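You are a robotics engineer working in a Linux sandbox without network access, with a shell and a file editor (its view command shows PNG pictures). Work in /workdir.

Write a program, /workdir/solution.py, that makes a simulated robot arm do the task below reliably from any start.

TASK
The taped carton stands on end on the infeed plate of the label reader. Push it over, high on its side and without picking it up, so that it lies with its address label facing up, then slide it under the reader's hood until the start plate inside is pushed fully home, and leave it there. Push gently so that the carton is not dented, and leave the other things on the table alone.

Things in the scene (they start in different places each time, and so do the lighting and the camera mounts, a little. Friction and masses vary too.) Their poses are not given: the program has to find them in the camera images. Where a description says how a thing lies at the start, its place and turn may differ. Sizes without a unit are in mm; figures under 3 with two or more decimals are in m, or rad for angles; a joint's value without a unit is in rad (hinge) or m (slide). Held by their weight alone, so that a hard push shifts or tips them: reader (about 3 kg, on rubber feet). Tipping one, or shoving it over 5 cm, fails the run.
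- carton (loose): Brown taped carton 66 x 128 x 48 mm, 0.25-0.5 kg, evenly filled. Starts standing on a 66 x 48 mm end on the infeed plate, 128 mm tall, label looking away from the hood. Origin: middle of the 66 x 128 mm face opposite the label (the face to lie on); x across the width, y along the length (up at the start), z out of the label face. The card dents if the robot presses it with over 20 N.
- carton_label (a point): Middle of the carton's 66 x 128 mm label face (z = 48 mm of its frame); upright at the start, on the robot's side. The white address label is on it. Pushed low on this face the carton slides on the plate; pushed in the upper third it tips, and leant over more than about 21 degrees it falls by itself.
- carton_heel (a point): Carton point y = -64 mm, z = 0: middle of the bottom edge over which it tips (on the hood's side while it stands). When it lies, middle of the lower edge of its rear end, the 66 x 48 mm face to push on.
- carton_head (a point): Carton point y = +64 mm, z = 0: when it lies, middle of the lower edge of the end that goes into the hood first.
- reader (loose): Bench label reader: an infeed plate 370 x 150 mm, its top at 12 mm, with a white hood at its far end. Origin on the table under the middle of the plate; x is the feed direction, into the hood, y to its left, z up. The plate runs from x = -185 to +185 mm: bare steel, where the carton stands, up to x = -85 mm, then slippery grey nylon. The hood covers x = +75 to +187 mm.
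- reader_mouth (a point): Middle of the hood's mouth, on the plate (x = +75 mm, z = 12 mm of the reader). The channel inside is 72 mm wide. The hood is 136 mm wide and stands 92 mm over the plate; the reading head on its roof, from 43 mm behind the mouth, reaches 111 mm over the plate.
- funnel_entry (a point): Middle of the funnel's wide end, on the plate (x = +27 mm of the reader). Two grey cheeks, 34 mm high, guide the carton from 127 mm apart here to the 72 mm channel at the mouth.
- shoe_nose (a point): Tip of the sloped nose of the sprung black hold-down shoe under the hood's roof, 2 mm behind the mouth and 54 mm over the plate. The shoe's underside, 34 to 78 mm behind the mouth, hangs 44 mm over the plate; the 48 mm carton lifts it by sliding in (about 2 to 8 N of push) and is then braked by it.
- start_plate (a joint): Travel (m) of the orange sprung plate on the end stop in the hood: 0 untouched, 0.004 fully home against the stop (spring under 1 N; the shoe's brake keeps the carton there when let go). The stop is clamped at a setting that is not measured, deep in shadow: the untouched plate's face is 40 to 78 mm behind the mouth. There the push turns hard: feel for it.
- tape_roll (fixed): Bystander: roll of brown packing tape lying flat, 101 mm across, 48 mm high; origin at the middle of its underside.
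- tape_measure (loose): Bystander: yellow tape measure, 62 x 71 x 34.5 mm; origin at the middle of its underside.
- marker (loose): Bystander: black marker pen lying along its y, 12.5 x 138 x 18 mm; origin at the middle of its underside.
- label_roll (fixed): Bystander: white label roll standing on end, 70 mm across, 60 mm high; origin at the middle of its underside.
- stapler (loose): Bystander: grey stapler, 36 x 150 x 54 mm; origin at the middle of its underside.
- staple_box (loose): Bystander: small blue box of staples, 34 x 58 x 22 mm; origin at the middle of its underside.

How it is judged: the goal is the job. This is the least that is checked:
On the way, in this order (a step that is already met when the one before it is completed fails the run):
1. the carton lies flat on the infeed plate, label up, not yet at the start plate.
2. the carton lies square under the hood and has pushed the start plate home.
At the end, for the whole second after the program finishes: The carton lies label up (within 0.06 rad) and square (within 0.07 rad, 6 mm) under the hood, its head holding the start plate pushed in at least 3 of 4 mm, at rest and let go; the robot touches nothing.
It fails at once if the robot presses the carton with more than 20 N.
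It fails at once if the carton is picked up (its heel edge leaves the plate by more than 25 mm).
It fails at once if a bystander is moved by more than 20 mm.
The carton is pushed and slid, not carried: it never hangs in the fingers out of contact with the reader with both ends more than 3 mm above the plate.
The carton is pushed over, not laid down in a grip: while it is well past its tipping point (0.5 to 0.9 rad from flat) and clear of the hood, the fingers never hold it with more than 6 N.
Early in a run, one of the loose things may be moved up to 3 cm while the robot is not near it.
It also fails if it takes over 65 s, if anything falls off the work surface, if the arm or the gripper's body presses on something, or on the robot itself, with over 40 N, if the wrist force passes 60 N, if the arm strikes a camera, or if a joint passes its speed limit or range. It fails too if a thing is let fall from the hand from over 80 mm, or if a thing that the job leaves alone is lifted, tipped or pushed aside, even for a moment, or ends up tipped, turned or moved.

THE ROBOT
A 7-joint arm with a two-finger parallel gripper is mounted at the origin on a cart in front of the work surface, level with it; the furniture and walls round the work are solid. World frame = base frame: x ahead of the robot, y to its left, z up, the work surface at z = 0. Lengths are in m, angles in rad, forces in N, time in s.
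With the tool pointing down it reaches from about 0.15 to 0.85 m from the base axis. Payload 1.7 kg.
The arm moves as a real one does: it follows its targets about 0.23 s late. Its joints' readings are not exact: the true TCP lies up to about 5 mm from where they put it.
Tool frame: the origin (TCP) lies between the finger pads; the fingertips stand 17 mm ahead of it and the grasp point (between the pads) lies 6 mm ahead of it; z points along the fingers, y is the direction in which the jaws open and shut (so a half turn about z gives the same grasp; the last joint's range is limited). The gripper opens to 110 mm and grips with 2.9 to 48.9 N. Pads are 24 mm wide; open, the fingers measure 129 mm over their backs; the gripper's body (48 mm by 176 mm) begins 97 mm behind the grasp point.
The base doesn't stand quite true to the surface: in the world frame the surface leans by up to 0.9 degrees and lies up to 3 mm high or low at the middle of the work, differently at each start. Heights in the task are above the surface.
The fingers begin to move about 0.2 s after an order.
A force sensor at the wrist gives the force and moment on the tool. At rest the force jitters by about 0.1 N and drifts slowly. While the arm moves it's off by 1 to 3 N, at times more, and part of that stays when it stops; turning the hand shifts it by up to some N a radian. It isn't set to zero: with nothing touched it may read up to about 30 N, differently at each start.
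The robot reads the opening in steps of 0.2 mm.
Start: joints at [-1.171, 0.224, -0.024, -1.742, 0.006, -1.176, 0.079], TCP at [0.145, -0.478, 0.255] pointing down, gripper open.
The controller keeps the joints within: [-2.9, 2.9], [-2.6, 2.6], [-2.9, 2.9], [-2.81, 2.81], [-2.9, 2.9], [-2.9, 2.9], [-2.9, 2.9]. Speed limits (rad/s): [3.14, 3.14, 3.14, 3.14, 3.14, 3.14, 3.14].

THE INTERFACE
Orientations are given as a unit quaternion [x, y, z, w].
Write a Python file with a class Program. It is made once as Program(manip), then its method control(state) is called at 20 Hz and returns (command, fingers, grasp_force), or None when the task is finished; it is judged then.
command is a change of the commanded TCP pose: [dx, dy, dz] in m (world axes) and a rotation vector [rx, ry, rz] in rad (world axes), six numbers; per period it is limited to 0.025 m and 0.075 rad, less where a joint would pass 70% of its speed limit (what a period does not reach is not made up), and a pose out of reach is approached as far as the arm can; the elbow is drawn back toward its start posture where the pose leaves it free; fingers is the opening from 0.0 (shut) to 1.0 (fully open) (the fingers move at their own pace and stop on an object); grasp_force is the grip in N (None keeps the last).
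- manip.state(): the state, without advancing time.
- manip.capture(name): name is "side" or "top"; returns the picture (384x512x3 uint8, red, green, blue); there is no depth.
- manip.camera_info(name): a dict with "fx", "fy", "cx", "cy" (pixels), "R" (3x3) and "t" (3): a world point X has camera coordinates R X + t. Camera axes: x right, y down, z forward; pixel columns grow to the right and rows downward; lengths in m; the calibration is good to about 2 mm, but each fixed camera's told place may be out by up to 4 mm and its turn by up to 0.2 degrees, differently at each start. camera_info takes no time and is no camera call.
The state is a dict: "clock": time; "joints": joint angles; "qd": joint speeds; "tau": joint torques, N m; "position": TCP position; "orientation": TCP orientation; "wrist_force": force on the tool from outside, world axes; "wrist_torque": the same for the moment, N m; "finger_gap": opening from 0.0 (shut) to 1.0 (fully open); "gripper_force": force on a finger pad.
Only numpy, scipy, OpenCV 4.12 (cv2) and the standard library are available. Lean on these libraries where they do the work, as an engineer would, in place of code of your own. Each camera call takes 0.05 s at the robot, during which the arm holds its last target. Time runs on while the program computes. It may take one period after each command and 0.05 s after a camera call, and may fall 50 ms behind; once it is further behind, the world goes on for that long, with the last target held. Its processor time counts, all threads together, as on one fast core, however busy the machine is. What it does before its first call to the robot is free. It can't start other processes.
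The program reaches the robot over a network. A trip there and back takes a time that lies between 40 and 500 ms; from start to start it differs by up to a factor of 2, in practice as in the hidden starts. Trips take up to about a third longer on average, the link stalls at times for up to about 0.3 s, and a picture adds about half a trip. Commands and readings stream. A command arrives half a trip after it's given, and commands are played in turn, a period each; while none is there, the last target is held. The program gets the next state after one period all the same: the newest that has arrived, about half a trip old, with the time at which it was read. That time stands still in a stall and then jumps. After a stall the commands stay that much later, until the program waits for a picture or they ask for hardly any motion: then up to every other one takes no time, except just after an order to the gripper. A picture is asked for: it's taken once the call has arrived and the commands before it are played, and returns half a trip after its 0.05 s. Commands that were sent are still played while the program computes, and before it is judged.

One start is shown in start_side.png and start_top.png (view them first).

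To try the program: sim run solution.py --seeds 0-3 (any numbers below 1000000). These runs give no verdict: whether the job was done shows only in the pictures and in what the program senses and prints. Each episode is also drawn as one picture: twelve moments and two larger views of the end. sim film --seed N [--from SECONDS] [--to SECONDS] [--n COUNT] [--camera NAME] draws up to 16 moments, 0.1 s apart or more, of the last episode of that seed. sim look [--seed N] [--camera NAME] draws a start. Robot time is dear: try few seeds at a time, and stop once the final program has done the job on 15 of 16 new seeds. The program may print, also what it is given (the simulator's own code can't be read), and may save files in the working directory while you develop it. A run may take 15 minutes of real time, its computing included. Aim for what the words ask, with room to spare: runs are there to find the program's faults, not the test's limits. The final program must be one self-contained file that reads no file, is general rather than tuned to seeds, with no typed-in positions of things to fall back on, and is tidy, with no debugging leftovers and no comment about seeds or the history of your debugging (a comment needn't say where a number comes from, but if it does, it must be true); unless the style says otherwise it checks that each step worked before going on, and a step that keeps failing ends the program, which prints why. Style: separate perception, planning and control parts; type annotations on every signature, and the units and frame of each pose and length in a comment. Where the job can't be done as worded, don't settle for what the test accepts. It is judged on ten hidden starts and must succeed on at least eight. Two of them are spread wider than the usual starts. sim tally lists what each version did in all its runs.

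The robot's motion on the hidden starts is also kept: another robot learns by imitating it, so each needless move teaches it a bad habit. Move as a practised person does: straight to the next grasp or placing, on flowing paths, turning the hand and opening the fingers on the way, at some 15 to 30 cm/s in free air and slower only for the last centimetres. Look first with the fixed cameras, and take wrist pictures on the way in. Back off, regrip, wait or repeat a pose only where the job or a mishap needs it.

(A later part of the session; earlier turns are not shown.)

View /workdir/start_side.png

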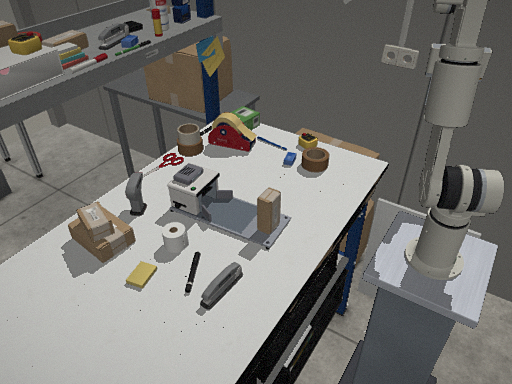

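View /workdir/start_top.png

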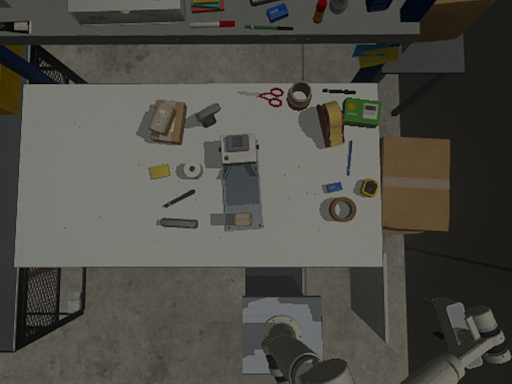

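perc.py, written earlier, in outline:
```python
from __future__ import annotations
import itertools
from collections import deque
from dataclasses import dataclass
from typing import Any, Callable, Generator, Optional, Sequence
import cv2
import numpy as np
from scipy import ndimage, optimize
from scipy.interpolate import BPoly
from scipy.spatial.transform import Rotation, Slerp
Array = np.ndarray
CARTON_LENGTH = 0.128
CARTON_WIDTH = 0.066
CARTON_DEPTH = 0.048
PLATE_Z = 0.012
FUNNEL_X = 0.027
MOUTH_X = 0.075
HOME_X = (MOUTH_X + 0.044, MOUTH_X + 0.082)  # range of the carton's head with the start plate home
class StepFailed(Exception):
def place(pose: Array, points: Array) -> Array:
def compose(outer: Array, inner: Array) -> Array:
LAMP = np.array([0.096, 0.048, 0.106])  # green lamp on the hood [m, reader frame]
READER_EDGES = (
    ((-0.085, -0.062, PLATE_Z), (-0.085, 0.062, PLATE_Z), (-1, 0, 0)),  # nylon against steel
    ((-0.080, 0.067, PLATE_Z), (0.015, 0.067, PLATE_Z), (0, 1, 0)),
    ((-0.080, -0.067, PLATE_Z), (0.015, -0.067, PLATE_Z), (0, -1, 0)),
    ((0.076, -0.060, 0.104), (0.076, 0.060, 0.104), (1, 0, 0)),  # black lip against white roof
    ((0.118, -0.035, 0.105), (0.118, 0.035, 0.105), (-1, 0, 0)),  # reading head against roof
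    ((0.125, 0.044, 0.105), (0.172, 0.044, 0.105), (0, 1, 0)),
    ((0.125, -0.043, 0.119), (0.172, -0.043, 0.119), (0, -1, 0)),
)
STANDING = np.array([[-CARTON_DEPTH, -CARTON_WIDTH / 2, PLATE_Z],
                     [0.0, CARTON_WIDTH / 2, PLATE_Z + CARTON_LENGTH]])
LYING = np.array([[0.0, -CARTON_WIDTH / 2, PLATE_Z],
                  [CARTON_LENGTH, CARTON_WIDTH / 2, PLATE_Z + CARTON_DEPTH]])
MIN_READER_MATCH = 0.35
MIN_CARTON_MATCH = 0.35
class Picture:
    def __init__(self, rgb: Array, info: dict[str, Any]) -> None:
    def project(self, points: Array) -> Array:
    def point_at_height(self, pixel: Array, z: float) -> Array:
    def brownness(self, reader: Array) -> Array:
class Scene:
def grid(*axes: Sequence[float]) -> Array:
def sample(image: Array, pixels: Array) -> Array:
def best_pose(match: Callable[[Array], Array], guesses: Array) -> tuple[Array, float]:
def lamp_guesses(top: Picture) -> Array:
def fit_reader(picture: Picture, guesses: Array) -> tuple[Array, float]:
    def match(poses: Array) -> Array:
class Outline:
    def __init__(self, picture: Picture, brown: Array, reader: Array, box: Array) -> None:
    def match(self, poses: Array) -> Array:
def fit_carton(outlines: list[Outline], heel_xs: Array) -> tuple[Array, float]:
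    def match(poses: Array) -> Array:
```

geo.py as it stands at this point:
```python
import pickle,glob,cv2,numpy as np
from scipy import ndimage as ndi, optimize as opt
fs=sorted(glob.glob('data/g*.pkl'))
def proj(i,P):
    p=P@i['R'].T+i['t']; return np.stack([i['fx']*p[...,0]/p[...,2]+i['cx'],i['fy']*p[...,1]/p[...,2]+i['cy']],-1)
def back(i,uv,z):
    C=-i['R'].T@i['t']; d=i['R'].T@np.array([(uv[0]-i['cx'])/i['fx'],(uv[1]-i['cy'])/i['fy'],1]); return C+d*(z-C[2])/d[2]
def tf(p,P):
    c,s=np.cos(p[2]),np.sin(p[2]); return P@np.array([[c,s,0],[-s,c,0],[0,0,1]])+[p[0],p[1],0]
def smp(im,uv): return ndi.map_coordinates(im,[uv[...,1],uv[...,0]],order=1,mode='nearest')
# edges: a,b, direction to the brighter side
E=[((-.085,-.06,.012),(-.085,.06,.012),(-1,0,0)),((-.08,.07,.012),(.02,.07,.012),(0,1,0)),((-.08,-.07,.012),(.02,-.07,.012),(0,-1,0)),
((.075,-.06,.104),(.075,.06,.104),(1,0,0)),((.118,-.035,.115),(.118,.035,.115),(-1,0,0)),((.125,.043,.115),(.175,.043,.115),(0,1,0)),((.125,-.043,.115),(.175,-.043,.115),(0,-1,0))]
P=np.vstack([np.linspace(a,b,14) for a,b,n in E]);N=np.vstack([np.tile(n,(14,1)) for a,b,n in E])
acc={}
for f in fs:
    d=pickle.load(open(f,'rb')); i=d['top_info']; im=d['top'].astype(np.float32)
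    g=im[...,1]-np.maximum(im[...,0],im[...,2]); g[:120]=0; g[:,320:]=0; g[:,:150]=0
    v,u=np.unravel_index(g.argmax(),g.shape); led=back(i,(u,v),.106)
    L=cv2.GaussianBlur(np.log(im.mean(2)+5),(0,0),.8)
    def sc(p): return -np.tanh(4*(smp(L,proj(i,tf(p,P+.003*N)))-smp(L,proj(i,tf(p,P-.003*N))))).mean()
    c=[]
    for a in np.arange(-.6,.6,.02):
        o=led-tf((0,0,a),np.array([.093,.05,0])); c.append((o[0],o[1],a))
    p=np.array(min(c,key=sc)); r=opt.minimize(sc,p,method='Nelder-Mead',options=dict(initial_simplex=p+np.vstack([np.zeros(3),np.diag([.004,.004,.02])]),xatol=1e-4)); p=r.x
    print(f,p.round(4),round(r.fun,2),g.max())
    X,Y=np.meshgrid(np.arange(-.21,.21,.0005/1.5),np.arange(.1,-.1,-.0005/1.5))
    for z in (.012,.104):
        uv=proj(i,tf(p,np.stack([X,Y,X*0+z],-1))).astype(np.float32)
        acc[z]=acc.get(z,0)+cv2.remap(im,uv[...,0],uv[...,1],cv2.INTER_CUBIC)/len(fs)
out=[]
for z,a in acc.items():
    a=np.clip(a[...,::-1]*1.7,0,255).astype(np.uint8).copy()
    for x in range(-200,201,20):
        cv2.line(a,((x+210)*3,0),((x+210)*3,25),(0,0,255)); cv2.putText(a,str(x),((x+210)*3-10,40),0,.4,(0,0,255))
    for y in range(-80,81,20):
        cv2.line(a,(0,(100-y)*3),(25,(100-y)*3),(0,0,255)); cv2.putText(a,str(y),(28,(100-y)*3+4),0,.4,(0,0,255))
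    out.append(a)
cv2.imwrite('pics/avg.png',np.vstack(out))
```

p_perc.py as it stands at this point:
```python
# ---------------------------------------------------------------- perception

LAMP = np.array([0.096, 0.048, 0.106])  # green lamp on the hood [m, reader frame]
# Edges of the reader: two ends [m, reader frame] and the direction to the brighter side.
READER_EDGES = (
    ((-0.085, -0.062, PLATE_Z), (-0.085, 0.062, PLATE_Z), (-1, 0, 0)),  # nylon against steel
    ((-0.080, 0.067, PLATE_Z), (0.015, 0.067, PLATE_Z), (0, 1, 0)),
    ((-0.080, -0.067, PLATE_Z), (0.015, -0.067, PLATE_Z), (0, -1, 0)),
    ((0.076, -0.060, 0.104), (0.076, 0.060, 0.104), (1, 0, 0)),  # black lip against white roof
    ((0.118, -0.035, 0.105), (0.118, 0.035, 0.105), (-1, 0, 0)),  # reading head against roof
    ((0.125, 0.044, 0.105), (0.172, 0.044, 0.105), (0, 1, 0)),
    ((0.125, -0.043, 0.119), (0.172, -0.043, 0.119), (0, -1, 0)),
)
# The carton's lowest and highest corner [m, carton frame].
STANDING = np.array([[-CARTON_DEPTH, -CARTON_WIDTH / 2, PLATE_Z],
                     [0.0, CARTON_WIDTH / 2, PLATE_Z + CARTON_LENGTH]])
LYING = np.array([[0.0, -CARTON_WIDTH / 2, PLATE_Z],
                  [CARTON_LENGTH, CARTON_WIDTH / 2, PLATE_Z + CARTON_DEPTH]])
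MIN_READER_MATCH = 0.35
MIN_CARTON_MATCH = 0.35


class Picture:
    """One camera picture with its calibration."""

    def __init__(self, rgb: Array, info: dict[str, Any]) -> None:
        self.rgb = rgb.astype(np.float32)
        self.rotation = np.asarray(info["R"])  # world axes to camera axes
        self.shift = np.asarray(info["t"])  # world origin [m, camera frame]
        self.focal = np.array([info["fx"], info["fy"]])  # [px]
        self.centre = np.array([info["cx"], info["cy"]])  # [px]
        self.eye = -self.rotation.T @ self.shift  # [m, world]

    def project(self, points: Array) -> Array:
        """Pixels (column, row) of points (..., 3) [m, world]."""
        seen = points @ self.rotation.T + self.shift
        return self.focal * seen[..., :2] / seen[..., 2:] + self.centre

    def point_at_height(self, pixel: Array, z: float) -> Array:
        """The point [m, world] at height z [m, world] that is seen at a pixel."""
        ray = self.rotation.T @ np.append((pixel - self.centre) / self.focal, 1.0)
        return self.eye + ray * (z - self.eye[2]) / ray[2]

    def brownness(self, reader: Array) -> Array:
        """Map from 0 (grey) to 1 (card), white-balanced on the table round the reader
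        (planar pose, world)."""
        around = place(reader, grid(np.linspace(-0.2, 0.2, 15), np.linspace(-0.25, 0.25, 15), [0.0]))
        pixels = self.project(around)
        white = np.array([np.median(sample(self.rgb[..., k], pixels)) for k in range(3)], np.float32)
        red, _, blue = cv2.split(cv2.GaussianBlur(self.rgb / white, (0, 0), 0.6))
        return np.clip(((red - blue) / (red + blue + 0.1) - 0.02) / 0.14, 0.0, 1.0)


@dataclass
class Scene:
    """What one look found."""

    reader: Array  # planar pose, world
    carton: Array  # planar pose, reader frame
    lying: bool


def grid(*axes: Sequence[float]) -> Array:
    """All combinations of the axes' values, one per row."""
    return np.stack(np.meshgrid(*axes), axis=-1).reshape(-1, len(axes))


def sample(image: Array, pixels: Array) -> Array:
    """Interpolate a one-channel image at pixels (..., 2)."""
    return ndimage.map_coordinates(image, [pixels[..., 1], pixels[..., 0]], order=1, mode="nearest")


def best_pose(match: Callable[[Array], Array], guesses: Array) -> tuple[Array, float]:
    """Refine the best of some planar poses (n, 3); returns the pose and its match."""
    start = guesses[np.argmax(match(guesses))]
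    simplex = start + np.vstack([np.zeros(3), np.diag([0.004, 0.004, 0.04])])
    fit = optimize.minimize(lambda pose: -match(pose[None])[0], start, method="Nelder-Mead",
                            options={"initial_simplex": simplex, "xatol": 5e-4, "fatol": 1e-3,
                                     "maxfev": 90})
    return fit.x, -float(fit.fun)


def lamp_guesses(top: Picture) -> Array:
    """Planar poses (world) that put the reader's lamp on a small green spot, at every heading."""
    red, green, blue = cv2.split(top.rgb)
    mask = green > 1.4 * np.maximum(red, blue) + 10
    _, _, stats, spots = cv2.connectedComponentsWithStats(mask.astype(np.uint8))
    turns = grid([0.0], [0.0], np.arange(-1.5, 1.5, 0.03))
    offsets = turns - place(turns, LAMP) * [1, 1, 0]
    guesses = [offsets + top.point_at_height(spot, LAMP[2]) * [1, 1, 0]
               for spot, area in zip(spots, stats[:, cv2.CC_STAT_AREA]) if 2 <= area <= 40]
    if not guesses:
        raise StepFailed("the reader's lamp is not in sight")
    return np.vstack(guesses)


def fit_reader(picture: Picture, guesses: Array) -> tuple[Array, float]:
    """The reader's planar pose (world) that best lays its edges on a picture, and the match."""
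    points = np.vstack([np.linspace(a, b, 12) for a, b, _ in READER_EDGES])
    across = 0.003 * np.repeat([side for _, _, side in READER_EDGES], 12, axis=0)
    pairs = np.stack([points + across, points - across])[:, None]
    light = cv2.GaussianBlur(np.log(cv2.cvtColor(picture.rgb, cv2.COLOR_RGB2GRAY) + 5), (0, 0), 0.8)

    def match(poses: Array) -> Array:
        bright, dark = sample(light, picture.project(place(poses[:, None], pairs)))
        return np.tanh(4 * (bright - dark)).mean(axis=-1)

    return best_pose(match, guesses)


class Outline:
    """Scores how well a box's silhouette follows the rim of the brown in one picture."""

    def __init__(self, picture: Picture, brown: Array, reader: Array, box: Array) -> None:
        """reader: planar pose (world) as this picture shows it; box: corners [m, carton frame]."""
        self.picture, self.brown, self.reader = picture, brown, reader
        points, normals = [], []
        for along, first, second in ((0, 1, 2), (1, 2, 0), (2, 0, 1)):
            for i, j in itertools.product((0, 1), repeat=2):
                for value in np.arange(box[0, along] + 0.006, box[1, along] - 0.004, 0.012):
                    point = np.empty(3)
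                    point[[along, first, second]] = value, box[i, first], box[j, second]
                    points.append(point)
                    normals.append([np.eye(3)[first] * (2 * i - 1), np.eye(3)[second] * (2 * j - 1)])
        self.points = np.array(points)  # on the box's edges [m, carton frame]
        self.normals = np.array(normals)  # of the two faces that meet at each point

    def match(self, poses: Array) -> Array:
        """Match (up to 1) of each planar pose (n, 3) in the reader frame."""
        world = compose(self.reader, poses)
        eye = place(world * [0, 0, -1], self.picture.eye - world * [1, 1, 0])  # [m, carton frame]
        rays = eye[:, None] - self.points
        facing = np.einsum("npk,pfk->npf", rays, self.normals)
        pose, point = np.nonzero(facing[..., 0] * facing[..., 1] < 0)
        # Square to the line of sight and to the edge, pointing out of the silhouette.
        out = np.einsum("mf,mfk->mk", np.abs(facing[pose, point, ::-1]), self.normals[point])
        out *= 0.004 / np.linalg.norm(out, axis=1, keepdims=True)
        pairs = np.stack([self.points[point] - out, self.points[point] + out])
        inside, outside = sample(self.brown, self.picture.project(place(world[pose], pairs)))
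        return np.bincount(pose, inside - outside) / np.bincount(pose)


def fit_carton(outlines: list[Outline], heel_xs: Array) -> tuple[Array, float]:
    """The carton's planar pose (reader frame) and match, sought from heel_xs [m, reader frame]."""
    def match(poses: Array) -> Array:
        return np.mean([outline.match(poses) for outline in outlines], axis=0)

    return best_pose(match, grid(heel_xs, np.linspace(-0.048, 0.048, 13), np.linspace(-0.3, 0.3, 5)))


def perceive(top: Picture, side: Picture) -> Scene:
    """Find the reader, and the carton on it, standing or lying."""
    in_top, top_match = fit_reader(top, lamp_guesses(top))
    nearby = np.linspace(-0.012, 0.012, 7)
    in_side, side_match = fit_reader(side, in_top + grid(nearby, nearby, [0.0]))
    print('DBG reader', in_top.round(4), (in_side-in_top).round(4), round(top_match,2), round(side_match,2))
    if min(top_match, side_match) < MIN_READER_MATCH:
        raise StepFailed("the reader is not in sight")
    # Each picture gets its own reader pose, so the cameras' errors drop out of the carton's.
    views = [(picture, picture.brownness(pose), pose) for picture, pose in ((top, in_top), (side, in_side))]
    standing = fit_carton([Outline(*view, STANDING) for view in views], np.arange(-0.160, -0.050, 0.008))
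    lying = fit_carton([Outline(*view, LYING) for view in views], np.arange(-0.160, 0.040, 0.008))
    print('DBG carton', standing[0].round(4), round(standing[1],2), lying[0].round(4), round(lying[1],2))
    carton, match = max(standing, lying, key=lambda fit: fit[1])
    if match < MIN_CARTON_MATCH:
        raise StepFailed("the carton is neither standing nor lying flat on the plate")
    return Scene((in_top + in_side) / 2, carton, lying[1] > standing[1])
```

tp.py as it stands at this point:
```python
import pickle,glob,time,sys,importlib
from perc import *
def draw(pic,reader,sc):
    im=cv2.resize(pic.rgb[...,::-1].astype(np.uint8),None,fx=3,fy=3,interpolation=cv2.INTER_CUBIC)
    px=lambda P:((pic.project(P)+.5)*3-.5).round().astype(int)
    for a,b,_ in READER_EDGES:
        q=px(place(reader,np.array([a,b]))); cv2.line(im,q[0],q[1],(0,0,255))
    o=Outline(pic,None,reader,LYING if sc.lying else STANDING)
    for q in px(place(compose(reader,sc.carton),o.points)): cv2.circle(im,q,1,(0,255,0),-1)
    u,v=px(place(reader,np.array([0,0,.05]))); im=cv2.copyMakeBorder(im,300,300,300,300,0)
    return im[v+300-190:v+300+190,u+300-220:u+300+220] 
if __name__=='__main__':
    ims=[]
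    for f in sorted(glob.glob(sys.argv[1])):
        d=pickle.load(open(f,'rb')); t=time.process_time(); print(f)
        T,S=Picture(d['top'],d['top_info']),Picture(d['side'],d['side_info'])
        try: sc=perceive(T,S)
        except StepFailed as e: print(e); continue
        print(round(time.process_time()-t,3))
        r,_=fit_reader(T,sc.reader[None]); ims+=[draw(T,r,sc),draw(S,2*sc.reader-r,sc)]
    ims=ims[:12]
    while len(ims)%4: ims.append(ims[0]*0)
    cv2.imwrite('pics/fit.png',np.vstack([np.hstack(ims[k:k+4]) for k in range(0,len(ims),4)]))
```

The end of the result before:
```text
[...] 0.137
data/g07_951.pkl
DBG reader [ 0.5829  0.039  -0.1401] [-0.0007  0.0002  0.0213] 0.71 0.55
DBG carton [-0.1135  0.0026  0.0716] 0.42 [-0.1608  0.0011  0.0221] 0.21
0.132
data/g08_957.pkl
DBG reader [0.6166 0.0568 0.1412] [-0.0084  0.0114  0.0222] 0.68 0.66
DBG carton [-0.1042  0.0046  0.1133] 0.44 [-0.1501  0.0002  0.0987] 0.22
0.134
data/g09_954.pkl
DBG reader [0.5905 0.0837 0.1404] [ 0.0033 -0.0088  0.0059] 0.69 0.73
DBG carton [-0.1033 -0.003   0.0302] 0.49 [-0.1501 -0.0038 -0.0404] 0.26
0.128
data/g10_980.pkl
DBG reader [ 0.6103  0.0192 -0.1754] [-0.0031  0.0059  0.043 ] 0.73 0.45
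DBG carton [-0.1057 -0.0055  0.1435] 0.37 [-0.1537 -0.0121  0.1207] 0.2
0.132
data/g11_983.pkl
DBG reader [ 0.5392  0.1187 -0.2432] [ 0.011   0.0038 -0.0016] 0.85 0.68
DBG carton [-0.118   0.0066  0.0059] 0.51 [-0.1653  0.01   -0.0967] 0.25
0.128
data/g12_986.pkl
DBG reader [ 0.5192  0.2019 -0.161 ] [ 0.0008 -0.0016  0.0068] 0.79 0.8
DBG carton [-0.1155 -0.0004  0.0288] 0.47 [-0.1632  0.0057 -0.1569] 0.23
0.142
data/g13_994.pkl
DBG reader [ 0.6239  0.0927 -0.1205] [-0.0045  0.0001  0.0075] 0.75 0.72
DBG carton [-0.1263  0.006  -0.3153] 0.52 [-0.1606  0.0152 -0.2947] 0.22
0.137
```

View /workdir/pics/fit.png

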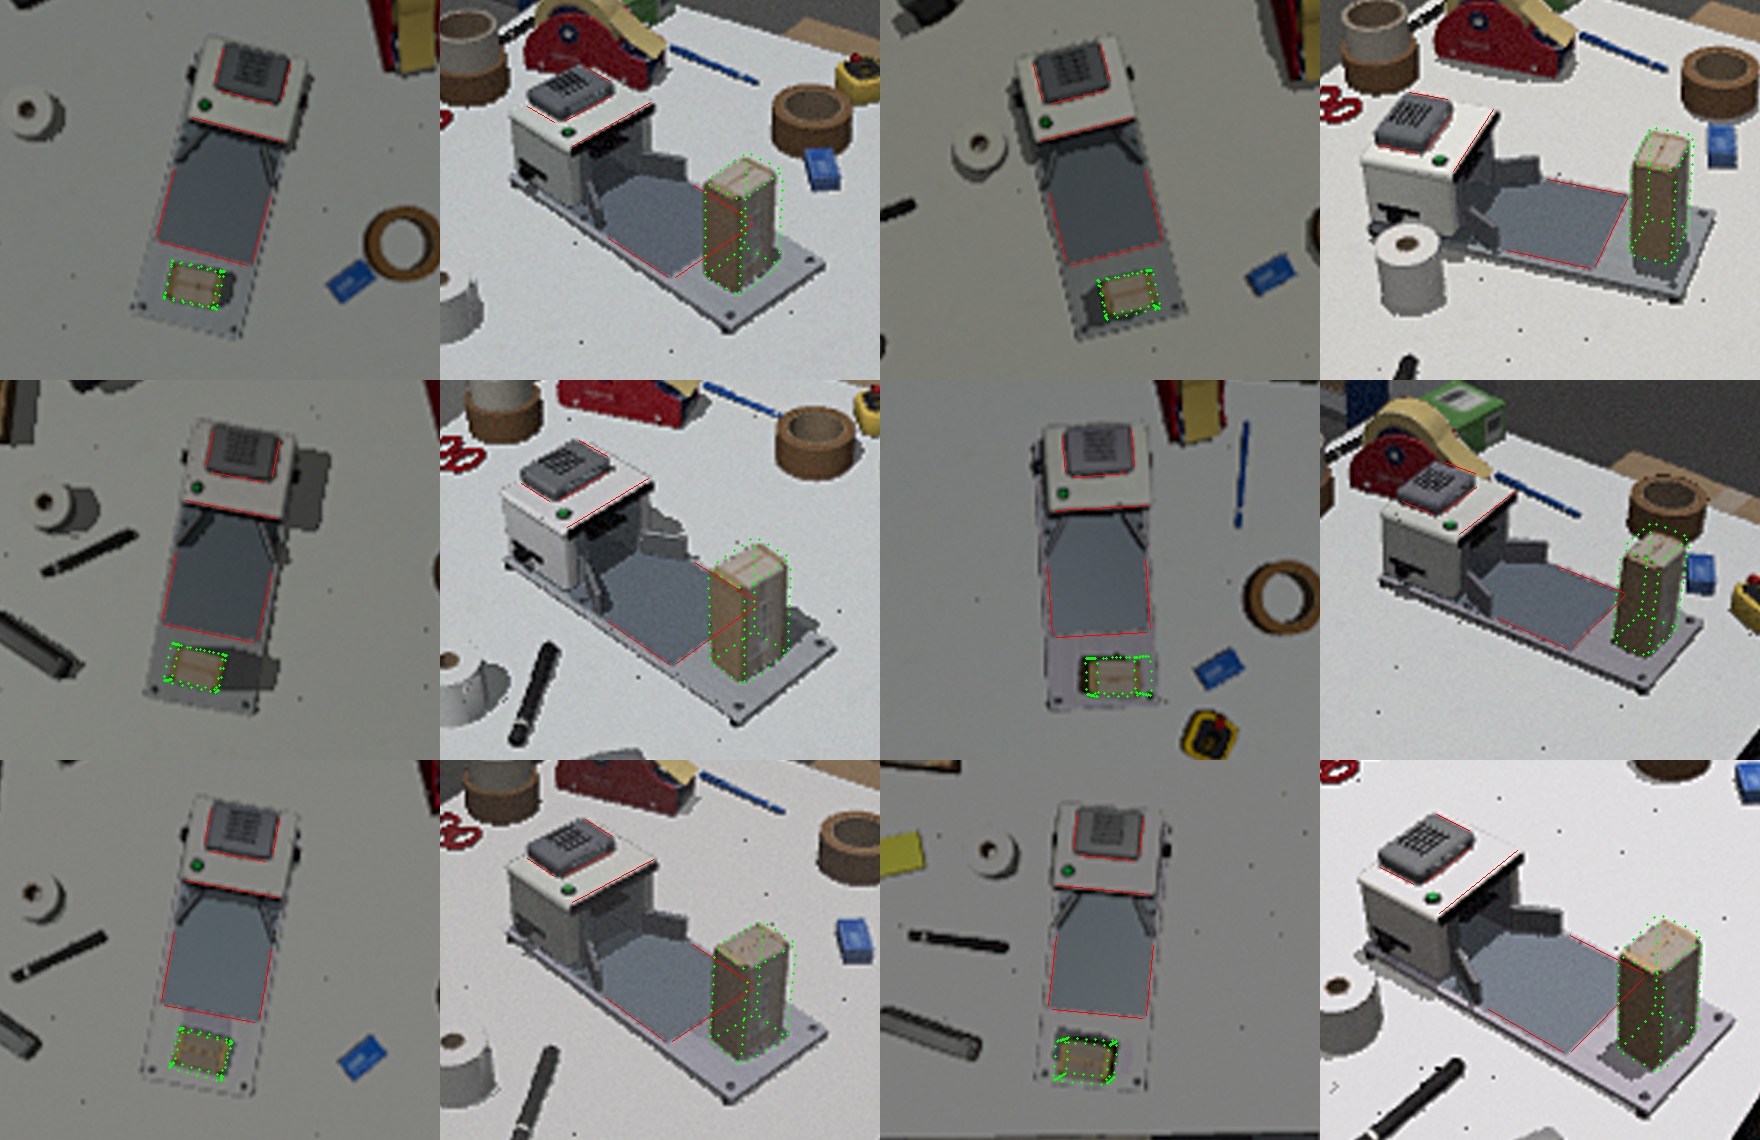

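```bash
cd /workdir; cat > t2.py <<'E'
import pickle,glob,io,contextlib
from perc import *
rows=[];acc={}
def spotfit(pic,g):
    light=cv2.GaussianBlur(np.log(pic.rgb[...,0]+5),(0,0),.8)
    C=np.array([[-.173,.063,.013],[-.173,-.063,.013],[.096,.048,.106]]); ring=np.array([[np.cos(a),np.sin(a),0] for a in np.arange(8)*np.pi/4])
    def m(ps):
        c=sample(light,pic.project(place(ps[:,None],C))); r=sample(light,pic.project(place(ps[:,None,None],C[:,None]+ring*np.array([.007,.007,.012])[:,None,None]))).mean(-1)
        return (r-c)@[1,1,.6]
    n=np.linspace(-.008,.008,9)
    return best_pose(m,g+grid(n,n,np.linspace(-.05,.05,11)))
for f in sorted(glob.glob('data/g*')):
    d=pickle.load(open(f,'rb'))
    T,S=Picture(d['top'],d['top_info']),Picture(d['side'],d['side_info'])
    with contextlib.redirect_stdout(io.StringIO()): sc=perceive(T,S)
    r,_=fit_reader(T,sc.reader[None]); a,ma=spotfit(T,r); b,mb=spotfit(S,2*sc.reader-r)
    print(a.round(4),(a-r).round(4),(b-a).round(4),round(ma,2),round(mb,2))
    X,Y=np.meshgrid(np.arange(-.21,.21,.0005),np.arange(.1,-.1,-.0005))
    t=[]
    for nm,pic,p in (('t',T,a),('s',S,b)):
        for z in (.012,.104):
            uv=pic.project(place(p,np.stack([X,Y,X*0+z],-1))).astype(np.float32)
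            acc[nm,z]=acc.get((nm,z),0)+cv2.remap(pic.rgb,uv[...,0],uv[...,1],cv2.INTER_CUBIC)/14*(1.7 if nm=='t' else 1.1)
        u,v=pic.project(place(p,np.array([-.135,0,.07]))).astype(int)
        w=np.median(pic.rgb[v-50:v+50,u-60:u+60].reshape(-1,3),0); c=(pic.rgb/w)[v-30:v+30,u-22:u+22]
        br=(c[...,0]-c[...,2])/(c[...,0]+c[...,2]+.1)
        t+=[np.clip(c[...,::-1]*200,0,255),np.repeat(np.clip(br*600+40,0,255)[...,None],3,2)]
    rows.append(np.hstack(t))
cv2.imwrite('pics/br.png',cv2.resize(np.vstack([np.hstack(rows[k:k+2]) for k in range(0,12,2)]).astype(np.uint8),None,fx=4,fy=4,interpolation=0))
out=[]
for z,a in acc.items():
    a=np.clip(a[...,::-1],0,255).astype(np.uint8).copy()
    for x in range(-200,201,20):
        cv2.line(a,((x+210)*2,0),((x+210)*2,15),(0,0,255)); cv2.putText(a,str(x),((x+210)*2-10,28),0,.35,(0,0,255))
    for y in range(-80,81,20):
        cv2.line(a,(0,(100-y)*2),(15,(100-y)*2),(0,0,255)); cv2.putText(a,str(y),(18,(100-y)*2+4),0,.35,(0,0,255))
    out.append(a)
cv2.imwrite('pics/avg.png',np.vstack([np.hstack(out[:2]),np.hstack(out[2:])]))
E
python3 t2.py
```

View /workdir/pics/br.png

View /workdir/pics/avg.png

```text
[ 0.5931  0.0396 -0.2406] [-0.0014 -0.0004  0.0149] [-0.0055  0.0075  0.0105] 2.13 1.7
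[0.6068 0.0832 0.2202] [-0.0013  0.0007 -0.0086] [ 0.0025 -0.004   0.0271] 2.23 1.76
[ 0.5878  0.1221 -0.2084] [-0.0005 -0.0016  0.0254] [-0.001   0.0081  0.0046] 2.05 1.69
[ 0.5815 -0.0832  0.0383] [ 0.0011  0.0011 -0.009 ] [ 0.0001  0.0022 -0.0014] 2.21 1.64
[ 0.5748  0.1096 -0.2077] [0.     0.0003 0.0066] [0.0059 0.0004 0.0098] 2.12 1.29
[ 0.5207  0.2132 -0.1147] [0.001  0.0001 0.0028] [-0.0002  0.0008  0.0133] 1.75 2.36
[ 0.5863 -0.0127 -0.0687] [-0.0002  0.     -0.0105] [0.0022 0.0028 0.0127] 1.21 1.63
[ 0.5827  0.0374 -0.1493] [-0.0002 -0.0018 -0.0088] [0.0002 0.0041 0.0186] 2.03 1.71
[0.6172 0.0567 0.1401] [ 0.0006 -0.0001 -0.0012] [-0.0074  0.0148  0.0107] 2.13 1.16
[0.5904 0.084  0.1494] [-0.      0.0002  0.009 ] [ 0.001  -0.0059  0.011 ] 2.06 1.31
[ 0.6107  0.0204 -0.1778] [ 0.0005  0.0013 -0.0024] [-0.0006  0.0039  0.0088] 1.5 0.99
[ 0.5385  0.1174 -0.2357] [-0.0007 -0.0012  0.0078] [ 0.0118  0.0048 -0.0035] 2.21 1.12
[ 0.5202  0.2019 -0.1654] [ 0.0009  0.0001 -0.005 ] [-0.0006  0.0018  0.0107] 1.88 2.29
[ 0.6246  0.0933 -0.1261] [ 0.0008  0.0005 -0.0045] [-0.0056  0.0008  0.0137] 1.38 1.95
```

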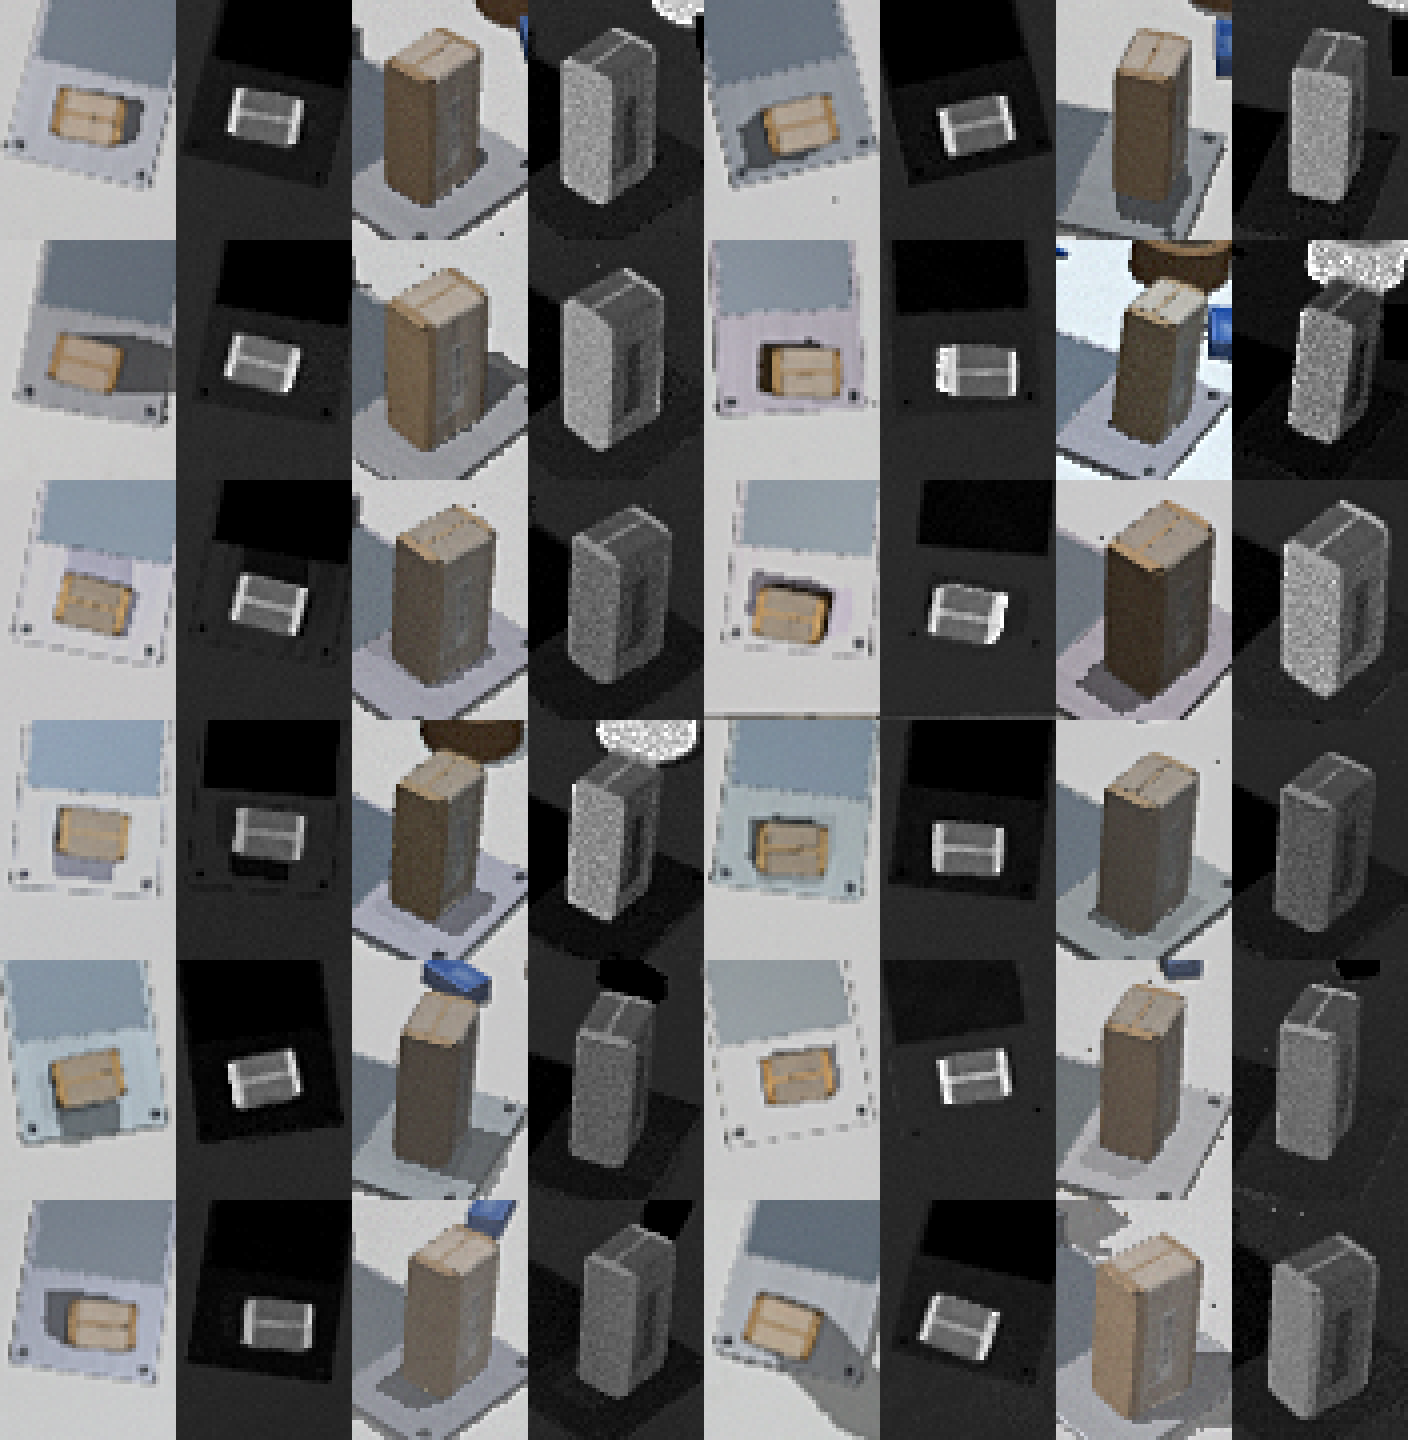

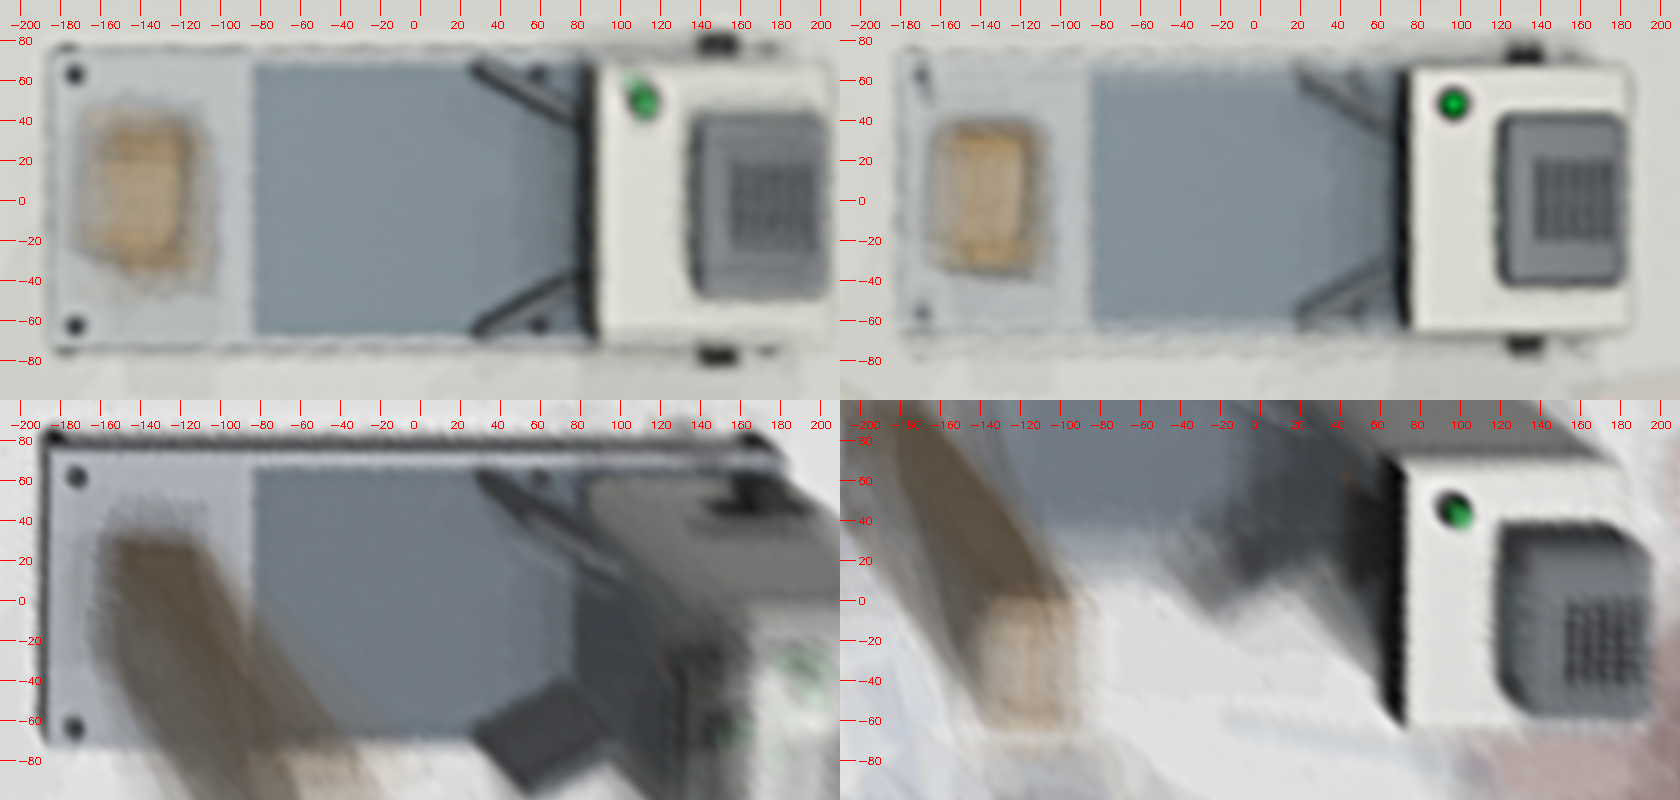

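```bash
cd /workdir; python3 - <<'E'
s=open('p_perc.py').read()
a=s.index('LAMP =');b=s.index("# The carton's lowest")
s=s[:a]+'''LAMP = np.array([0.096, 0.048, 0.108])  # green lamp on the hood [m, reader frame]
# Dark spots on the reader: centre [m, reader frame] and the radius [m] of a bright ring round it.
READER_SPOTS = (((-0.173, 0.063, 0.013), 0.007), ((-0.173, -0.063, 0.013), 0.007), (LAMP, 0.012))
# Edges of the reader that each camera sees: two ends [m, reader frame] and the brighter side.
COMMON_EDGES = (
    ((-0.085, -0.062, PLATE_Z), (-0.085, 0.062, PLATE_Z), (-1, 0, 0)),  # nylon against steel
    ((-0.080, 0.067, PLATE_Z), (0.015, 0.067, PLATE_Z), (0, 1, 0)),
    ((0.076, -0.060, 0.104), (0.076, 0.060, 0.104), (1, 0, 0)),  # black lip against white roof
)
TOP_EDGES = COMMON_EDGES + (
    ((-0.080, -0.067, PLATE_Z), (0.015, -0.067, PLATE_Z), (0, -1, 0)),
    ((0.118, -0.035, 0.105), (0.118, 0.035, 0.105), (-1, 0, 0)),  # reading head against roof
    ((0.125, 0.044, 0.110), (0.172, 0.044, 0.110), (0, 1, 0)),
    ((0.125, -0.044, 0.110), (0.172, -0.044, 0.110), (0, -1, 0)),
)
SIDE_EDGES = COMMON_EDGES + (
    ((-0.175, 0.075, PLATE_Z), (-0.040, 0.075, PLATE_Z), (0, -1, 0)),  # plate's top against its side
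    ((-0.030, 0.075, PLATE_Z), (0.110, 0.075, PLATE_Z), (0, -1, 0)),
)
'''+s[b:]
s=s.replace('''        red, _, blue = cv2.split(cv2.GaussianBlur(self.rgb / white, (0, 0), 0.6))
        return np.clip(((red - blue) / (red + blue + 0.1) - 0.02) / 0.14, 0.0, 1.0)''','''        red, _, blue = cv2.split(self.rgb / white)
        return cv2.GaussianBlur(np.clip((red - blue) / (red + blue + 0.1) / 0.09, 0.0, 1.0), (0, 0), 0.8)''')
a=s.index('def fit_reader');b=s.index('class Outline')
s=s[:a]+'''def fit_reader(picture: Picture, edges: Sequence[Any], guesses: Array) -> tuple[Array, float]:
    """The reader's planar pose (world) that best lays its edges and spots on a picture, and the match."""
    points = np.vstack([np.linspace(a, b, 10) for a, b, _ in edges])
    across = 0.003 * np.repeat([side for _, _, side in edges], 10, axis=0)
    angles = np.linspace(0.0, 2 * np.pi, 12, endpoint=False)
    ring = np.stack([np.cos(angles), np.sin(angles), 0 * angles], axis=1)
    brighter = np.vstack([points + across] + [centre + radius * ring for centre, radius in READER_SPOTS])
    darker = np.vstack([points - across] + [centre + 0 * ring for centre, _ in READER_SPOTS])
    pairs = np.stack([brighter, darker])[:, None]
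    light = cv2.GaussianBlur(np.log(picture.rgb[..., 0] + 5), (0, 0), 0.8)

    def match(poses: Array) -> Array:
        bright, dark = sample(light, picture.project(place(poses[:, None], pairs)))
        return np.tanh(2.5 * (bright - dark)).mean(axis=-1)

    nearby = np.linspace(-0.012, 0.012, 7)
    rough = guesses[np.argmax(match(guesses))]
    return best_pose(match, rough + grid(nearby, nearby, np.linspace(-0.04, 0.04, 5)))


'''+s[b:]
s=s.replace('''fit_reader(top, lamp_guesses(top))
    nearby = np.linspace(-0.012, 0.012, 7)
    in_side, side_match = fit_reader(side, in_top + grid(nearby, nearby, [0.0]))''','''fit_reader(top, TOP_EDGES, lamp_guesses(top))
    in_side, side_match = fit_reader(side, SIDE_EDGES, in_top[None])''')
s=s.replace('Scene((in_top + in_side) / 2,','Scene(in_top + SIDE_WEIGHT * (in_side - in_top),').replace('MIN_READER_MATCH =','SIDE_WEIGHT = np.array([0.4, 0.3, 0.3])  # say of the side camera in the reader\'s x, y and yaw\nMIN_READER_MATCH =')
s=s.replace("np.arange(-0.160, 0.040, 0.008)","np.arange(-0.160, 0.040, 0.008)")
open('p_perc.py','w').write(s)
t=open('tp.py').read().replace('READER_EDGES','COMMON_EDGES').replace("r,_=fit_reader(T,sc.reader[None]); ims+=[draw(T,r,sc),draw(S,2*sc.reader-r,sc)]","r,_=fit_reader(T,TOP_EDGES,sc.reader[None]); ims+=[draw(T,r,sc),draw(S,fit_reader(S,SIDE_EDGES,r[None])[0],sc)]")
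open('tp.py','w').write(t)
E
cat p_head.py p_perc.py > perc.py;OMP_NUM_THREADS=1 python3 tp.py 'data/g*' | grep DBG
```

View /workdir/pics/fit.png

```text
DBG reader [ 0.5944  0.039  -0.2439] [-0.007   0.0075  0.0111] 0.72 0.63
DBG carton [-0.1056  0.0086  0.1208] 0.66 [-0.1515  0.0014  0.0971] 0.25
DBG reader [0.6082 0.0835 0.2216] [ 0.0012 -0.0064  0.016 ] 0.7 0.62
DBG carton [-0.1145 -0.0026 -0.0333] 0.59 [-0.1616 -0.0033 -0.0437] 0.24
DBG reader [ 0.5883  0.1216 -0.2121] [-0.0009  0.008   0.0087] 0.7 0.56
DBG carton [-0.1103  0.0071 -0.0193] 0.6 [-0.1557  0.0104 -0.1433] 0.25
DBG reader [ 0.5813 -0.0833  0.0381] [ 0.0006  0.0014 -0.0096] 0.67 0.67
DBG carton [-0.1173 -0.0052 -0.0263] 0.54 [-0.1634  0.0017 -0.2625] 0.18
DBG reader [ 0.5747  0.1092 -0.2102] [ 0.0047 -0.0001  0.0109] 0.69 0.6
DBG carton [-0.1103 -0.002  -0.0848] 0.57 [-0.1545  0.003  -0.1661] 0.22
DBG reader [ 0.5195  0.2132 -0.1141] [ 0.002  -0.0019  0.0035] 0.63 0.76
DBG carton [-0.1188 -0.0004 -0.0097] 0.63 [-0.1648  0.0066 -0.1884] 0.23
DBG reader [ 0.5866 -0.0119 -0.0633] [0.0022 0.0003 0.0055] 0.63 0.68
DBG carton [-0.1002 -0.0028  0.0097] 0.52 [-0.1473 -0.0026 -0.003 ] 0.24
DBG reader [ 0.5829  0.0392 -0.14  ] [-0.0004  0.0004  0.0012] 0.69 0.66
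DBG carton [-0.114   0.0031  0.0538] 0.53 [-0.1608  0.0016  0.0119] 0.21
DBG reader [0.6172 0.057  0.1411] [-0.0075  0.0133  0.0168] 0.65 0.54
DBG carton [-0.1053  0.0042  0.1103] 0.53 [-1.521e-01 -1.000e-04  8.080e-02] 0.22
DBG reader [0.5905 0.0834 0.1459] [ 0.0014 -0.0064  0.0081] 0.65 0.66
DBG carton [-0.1033 -0.0032  0.0091] 0.58 [-0.1506 -0.0025 -0.0641] 0.24
DBG reader [ 0.6107  0.0198 -0.1781] [-0.0012  0.0055  0.0162] 0.64 0.44
DBG carton [-0.109  -0.0078  0.1201] 0.54 [-0.1553 -0.0133  0.1026] 0.23
DBG reader [ 0.539   0.118  -0.2328] [0.0117 0.0053 0.0029] 0.75 0.48
DBG carton [-0.1195  0.0065 -0.0992] 0.58 [-0.1662  0.0136 -0.1611] 0.23
DBG reader [ 0.5201  0.2019 -0.1631] [-0.0015  0.     -0.0004] 0.74 0.76
DBG carton [-0.1152 -0.0011  0.0252] 0.56 [-0.1589  0.0035 -0.2035] 0.2
DBG reader [ 0.6235  0.0934 -0.1258] [-0.0039 -0.0002  0.0156] 0.67 0.72
DBG carton [-0.117   0.0051 -0.1001] 0.65 [-0.1636  0.0126 -0.1757] 0.25
```

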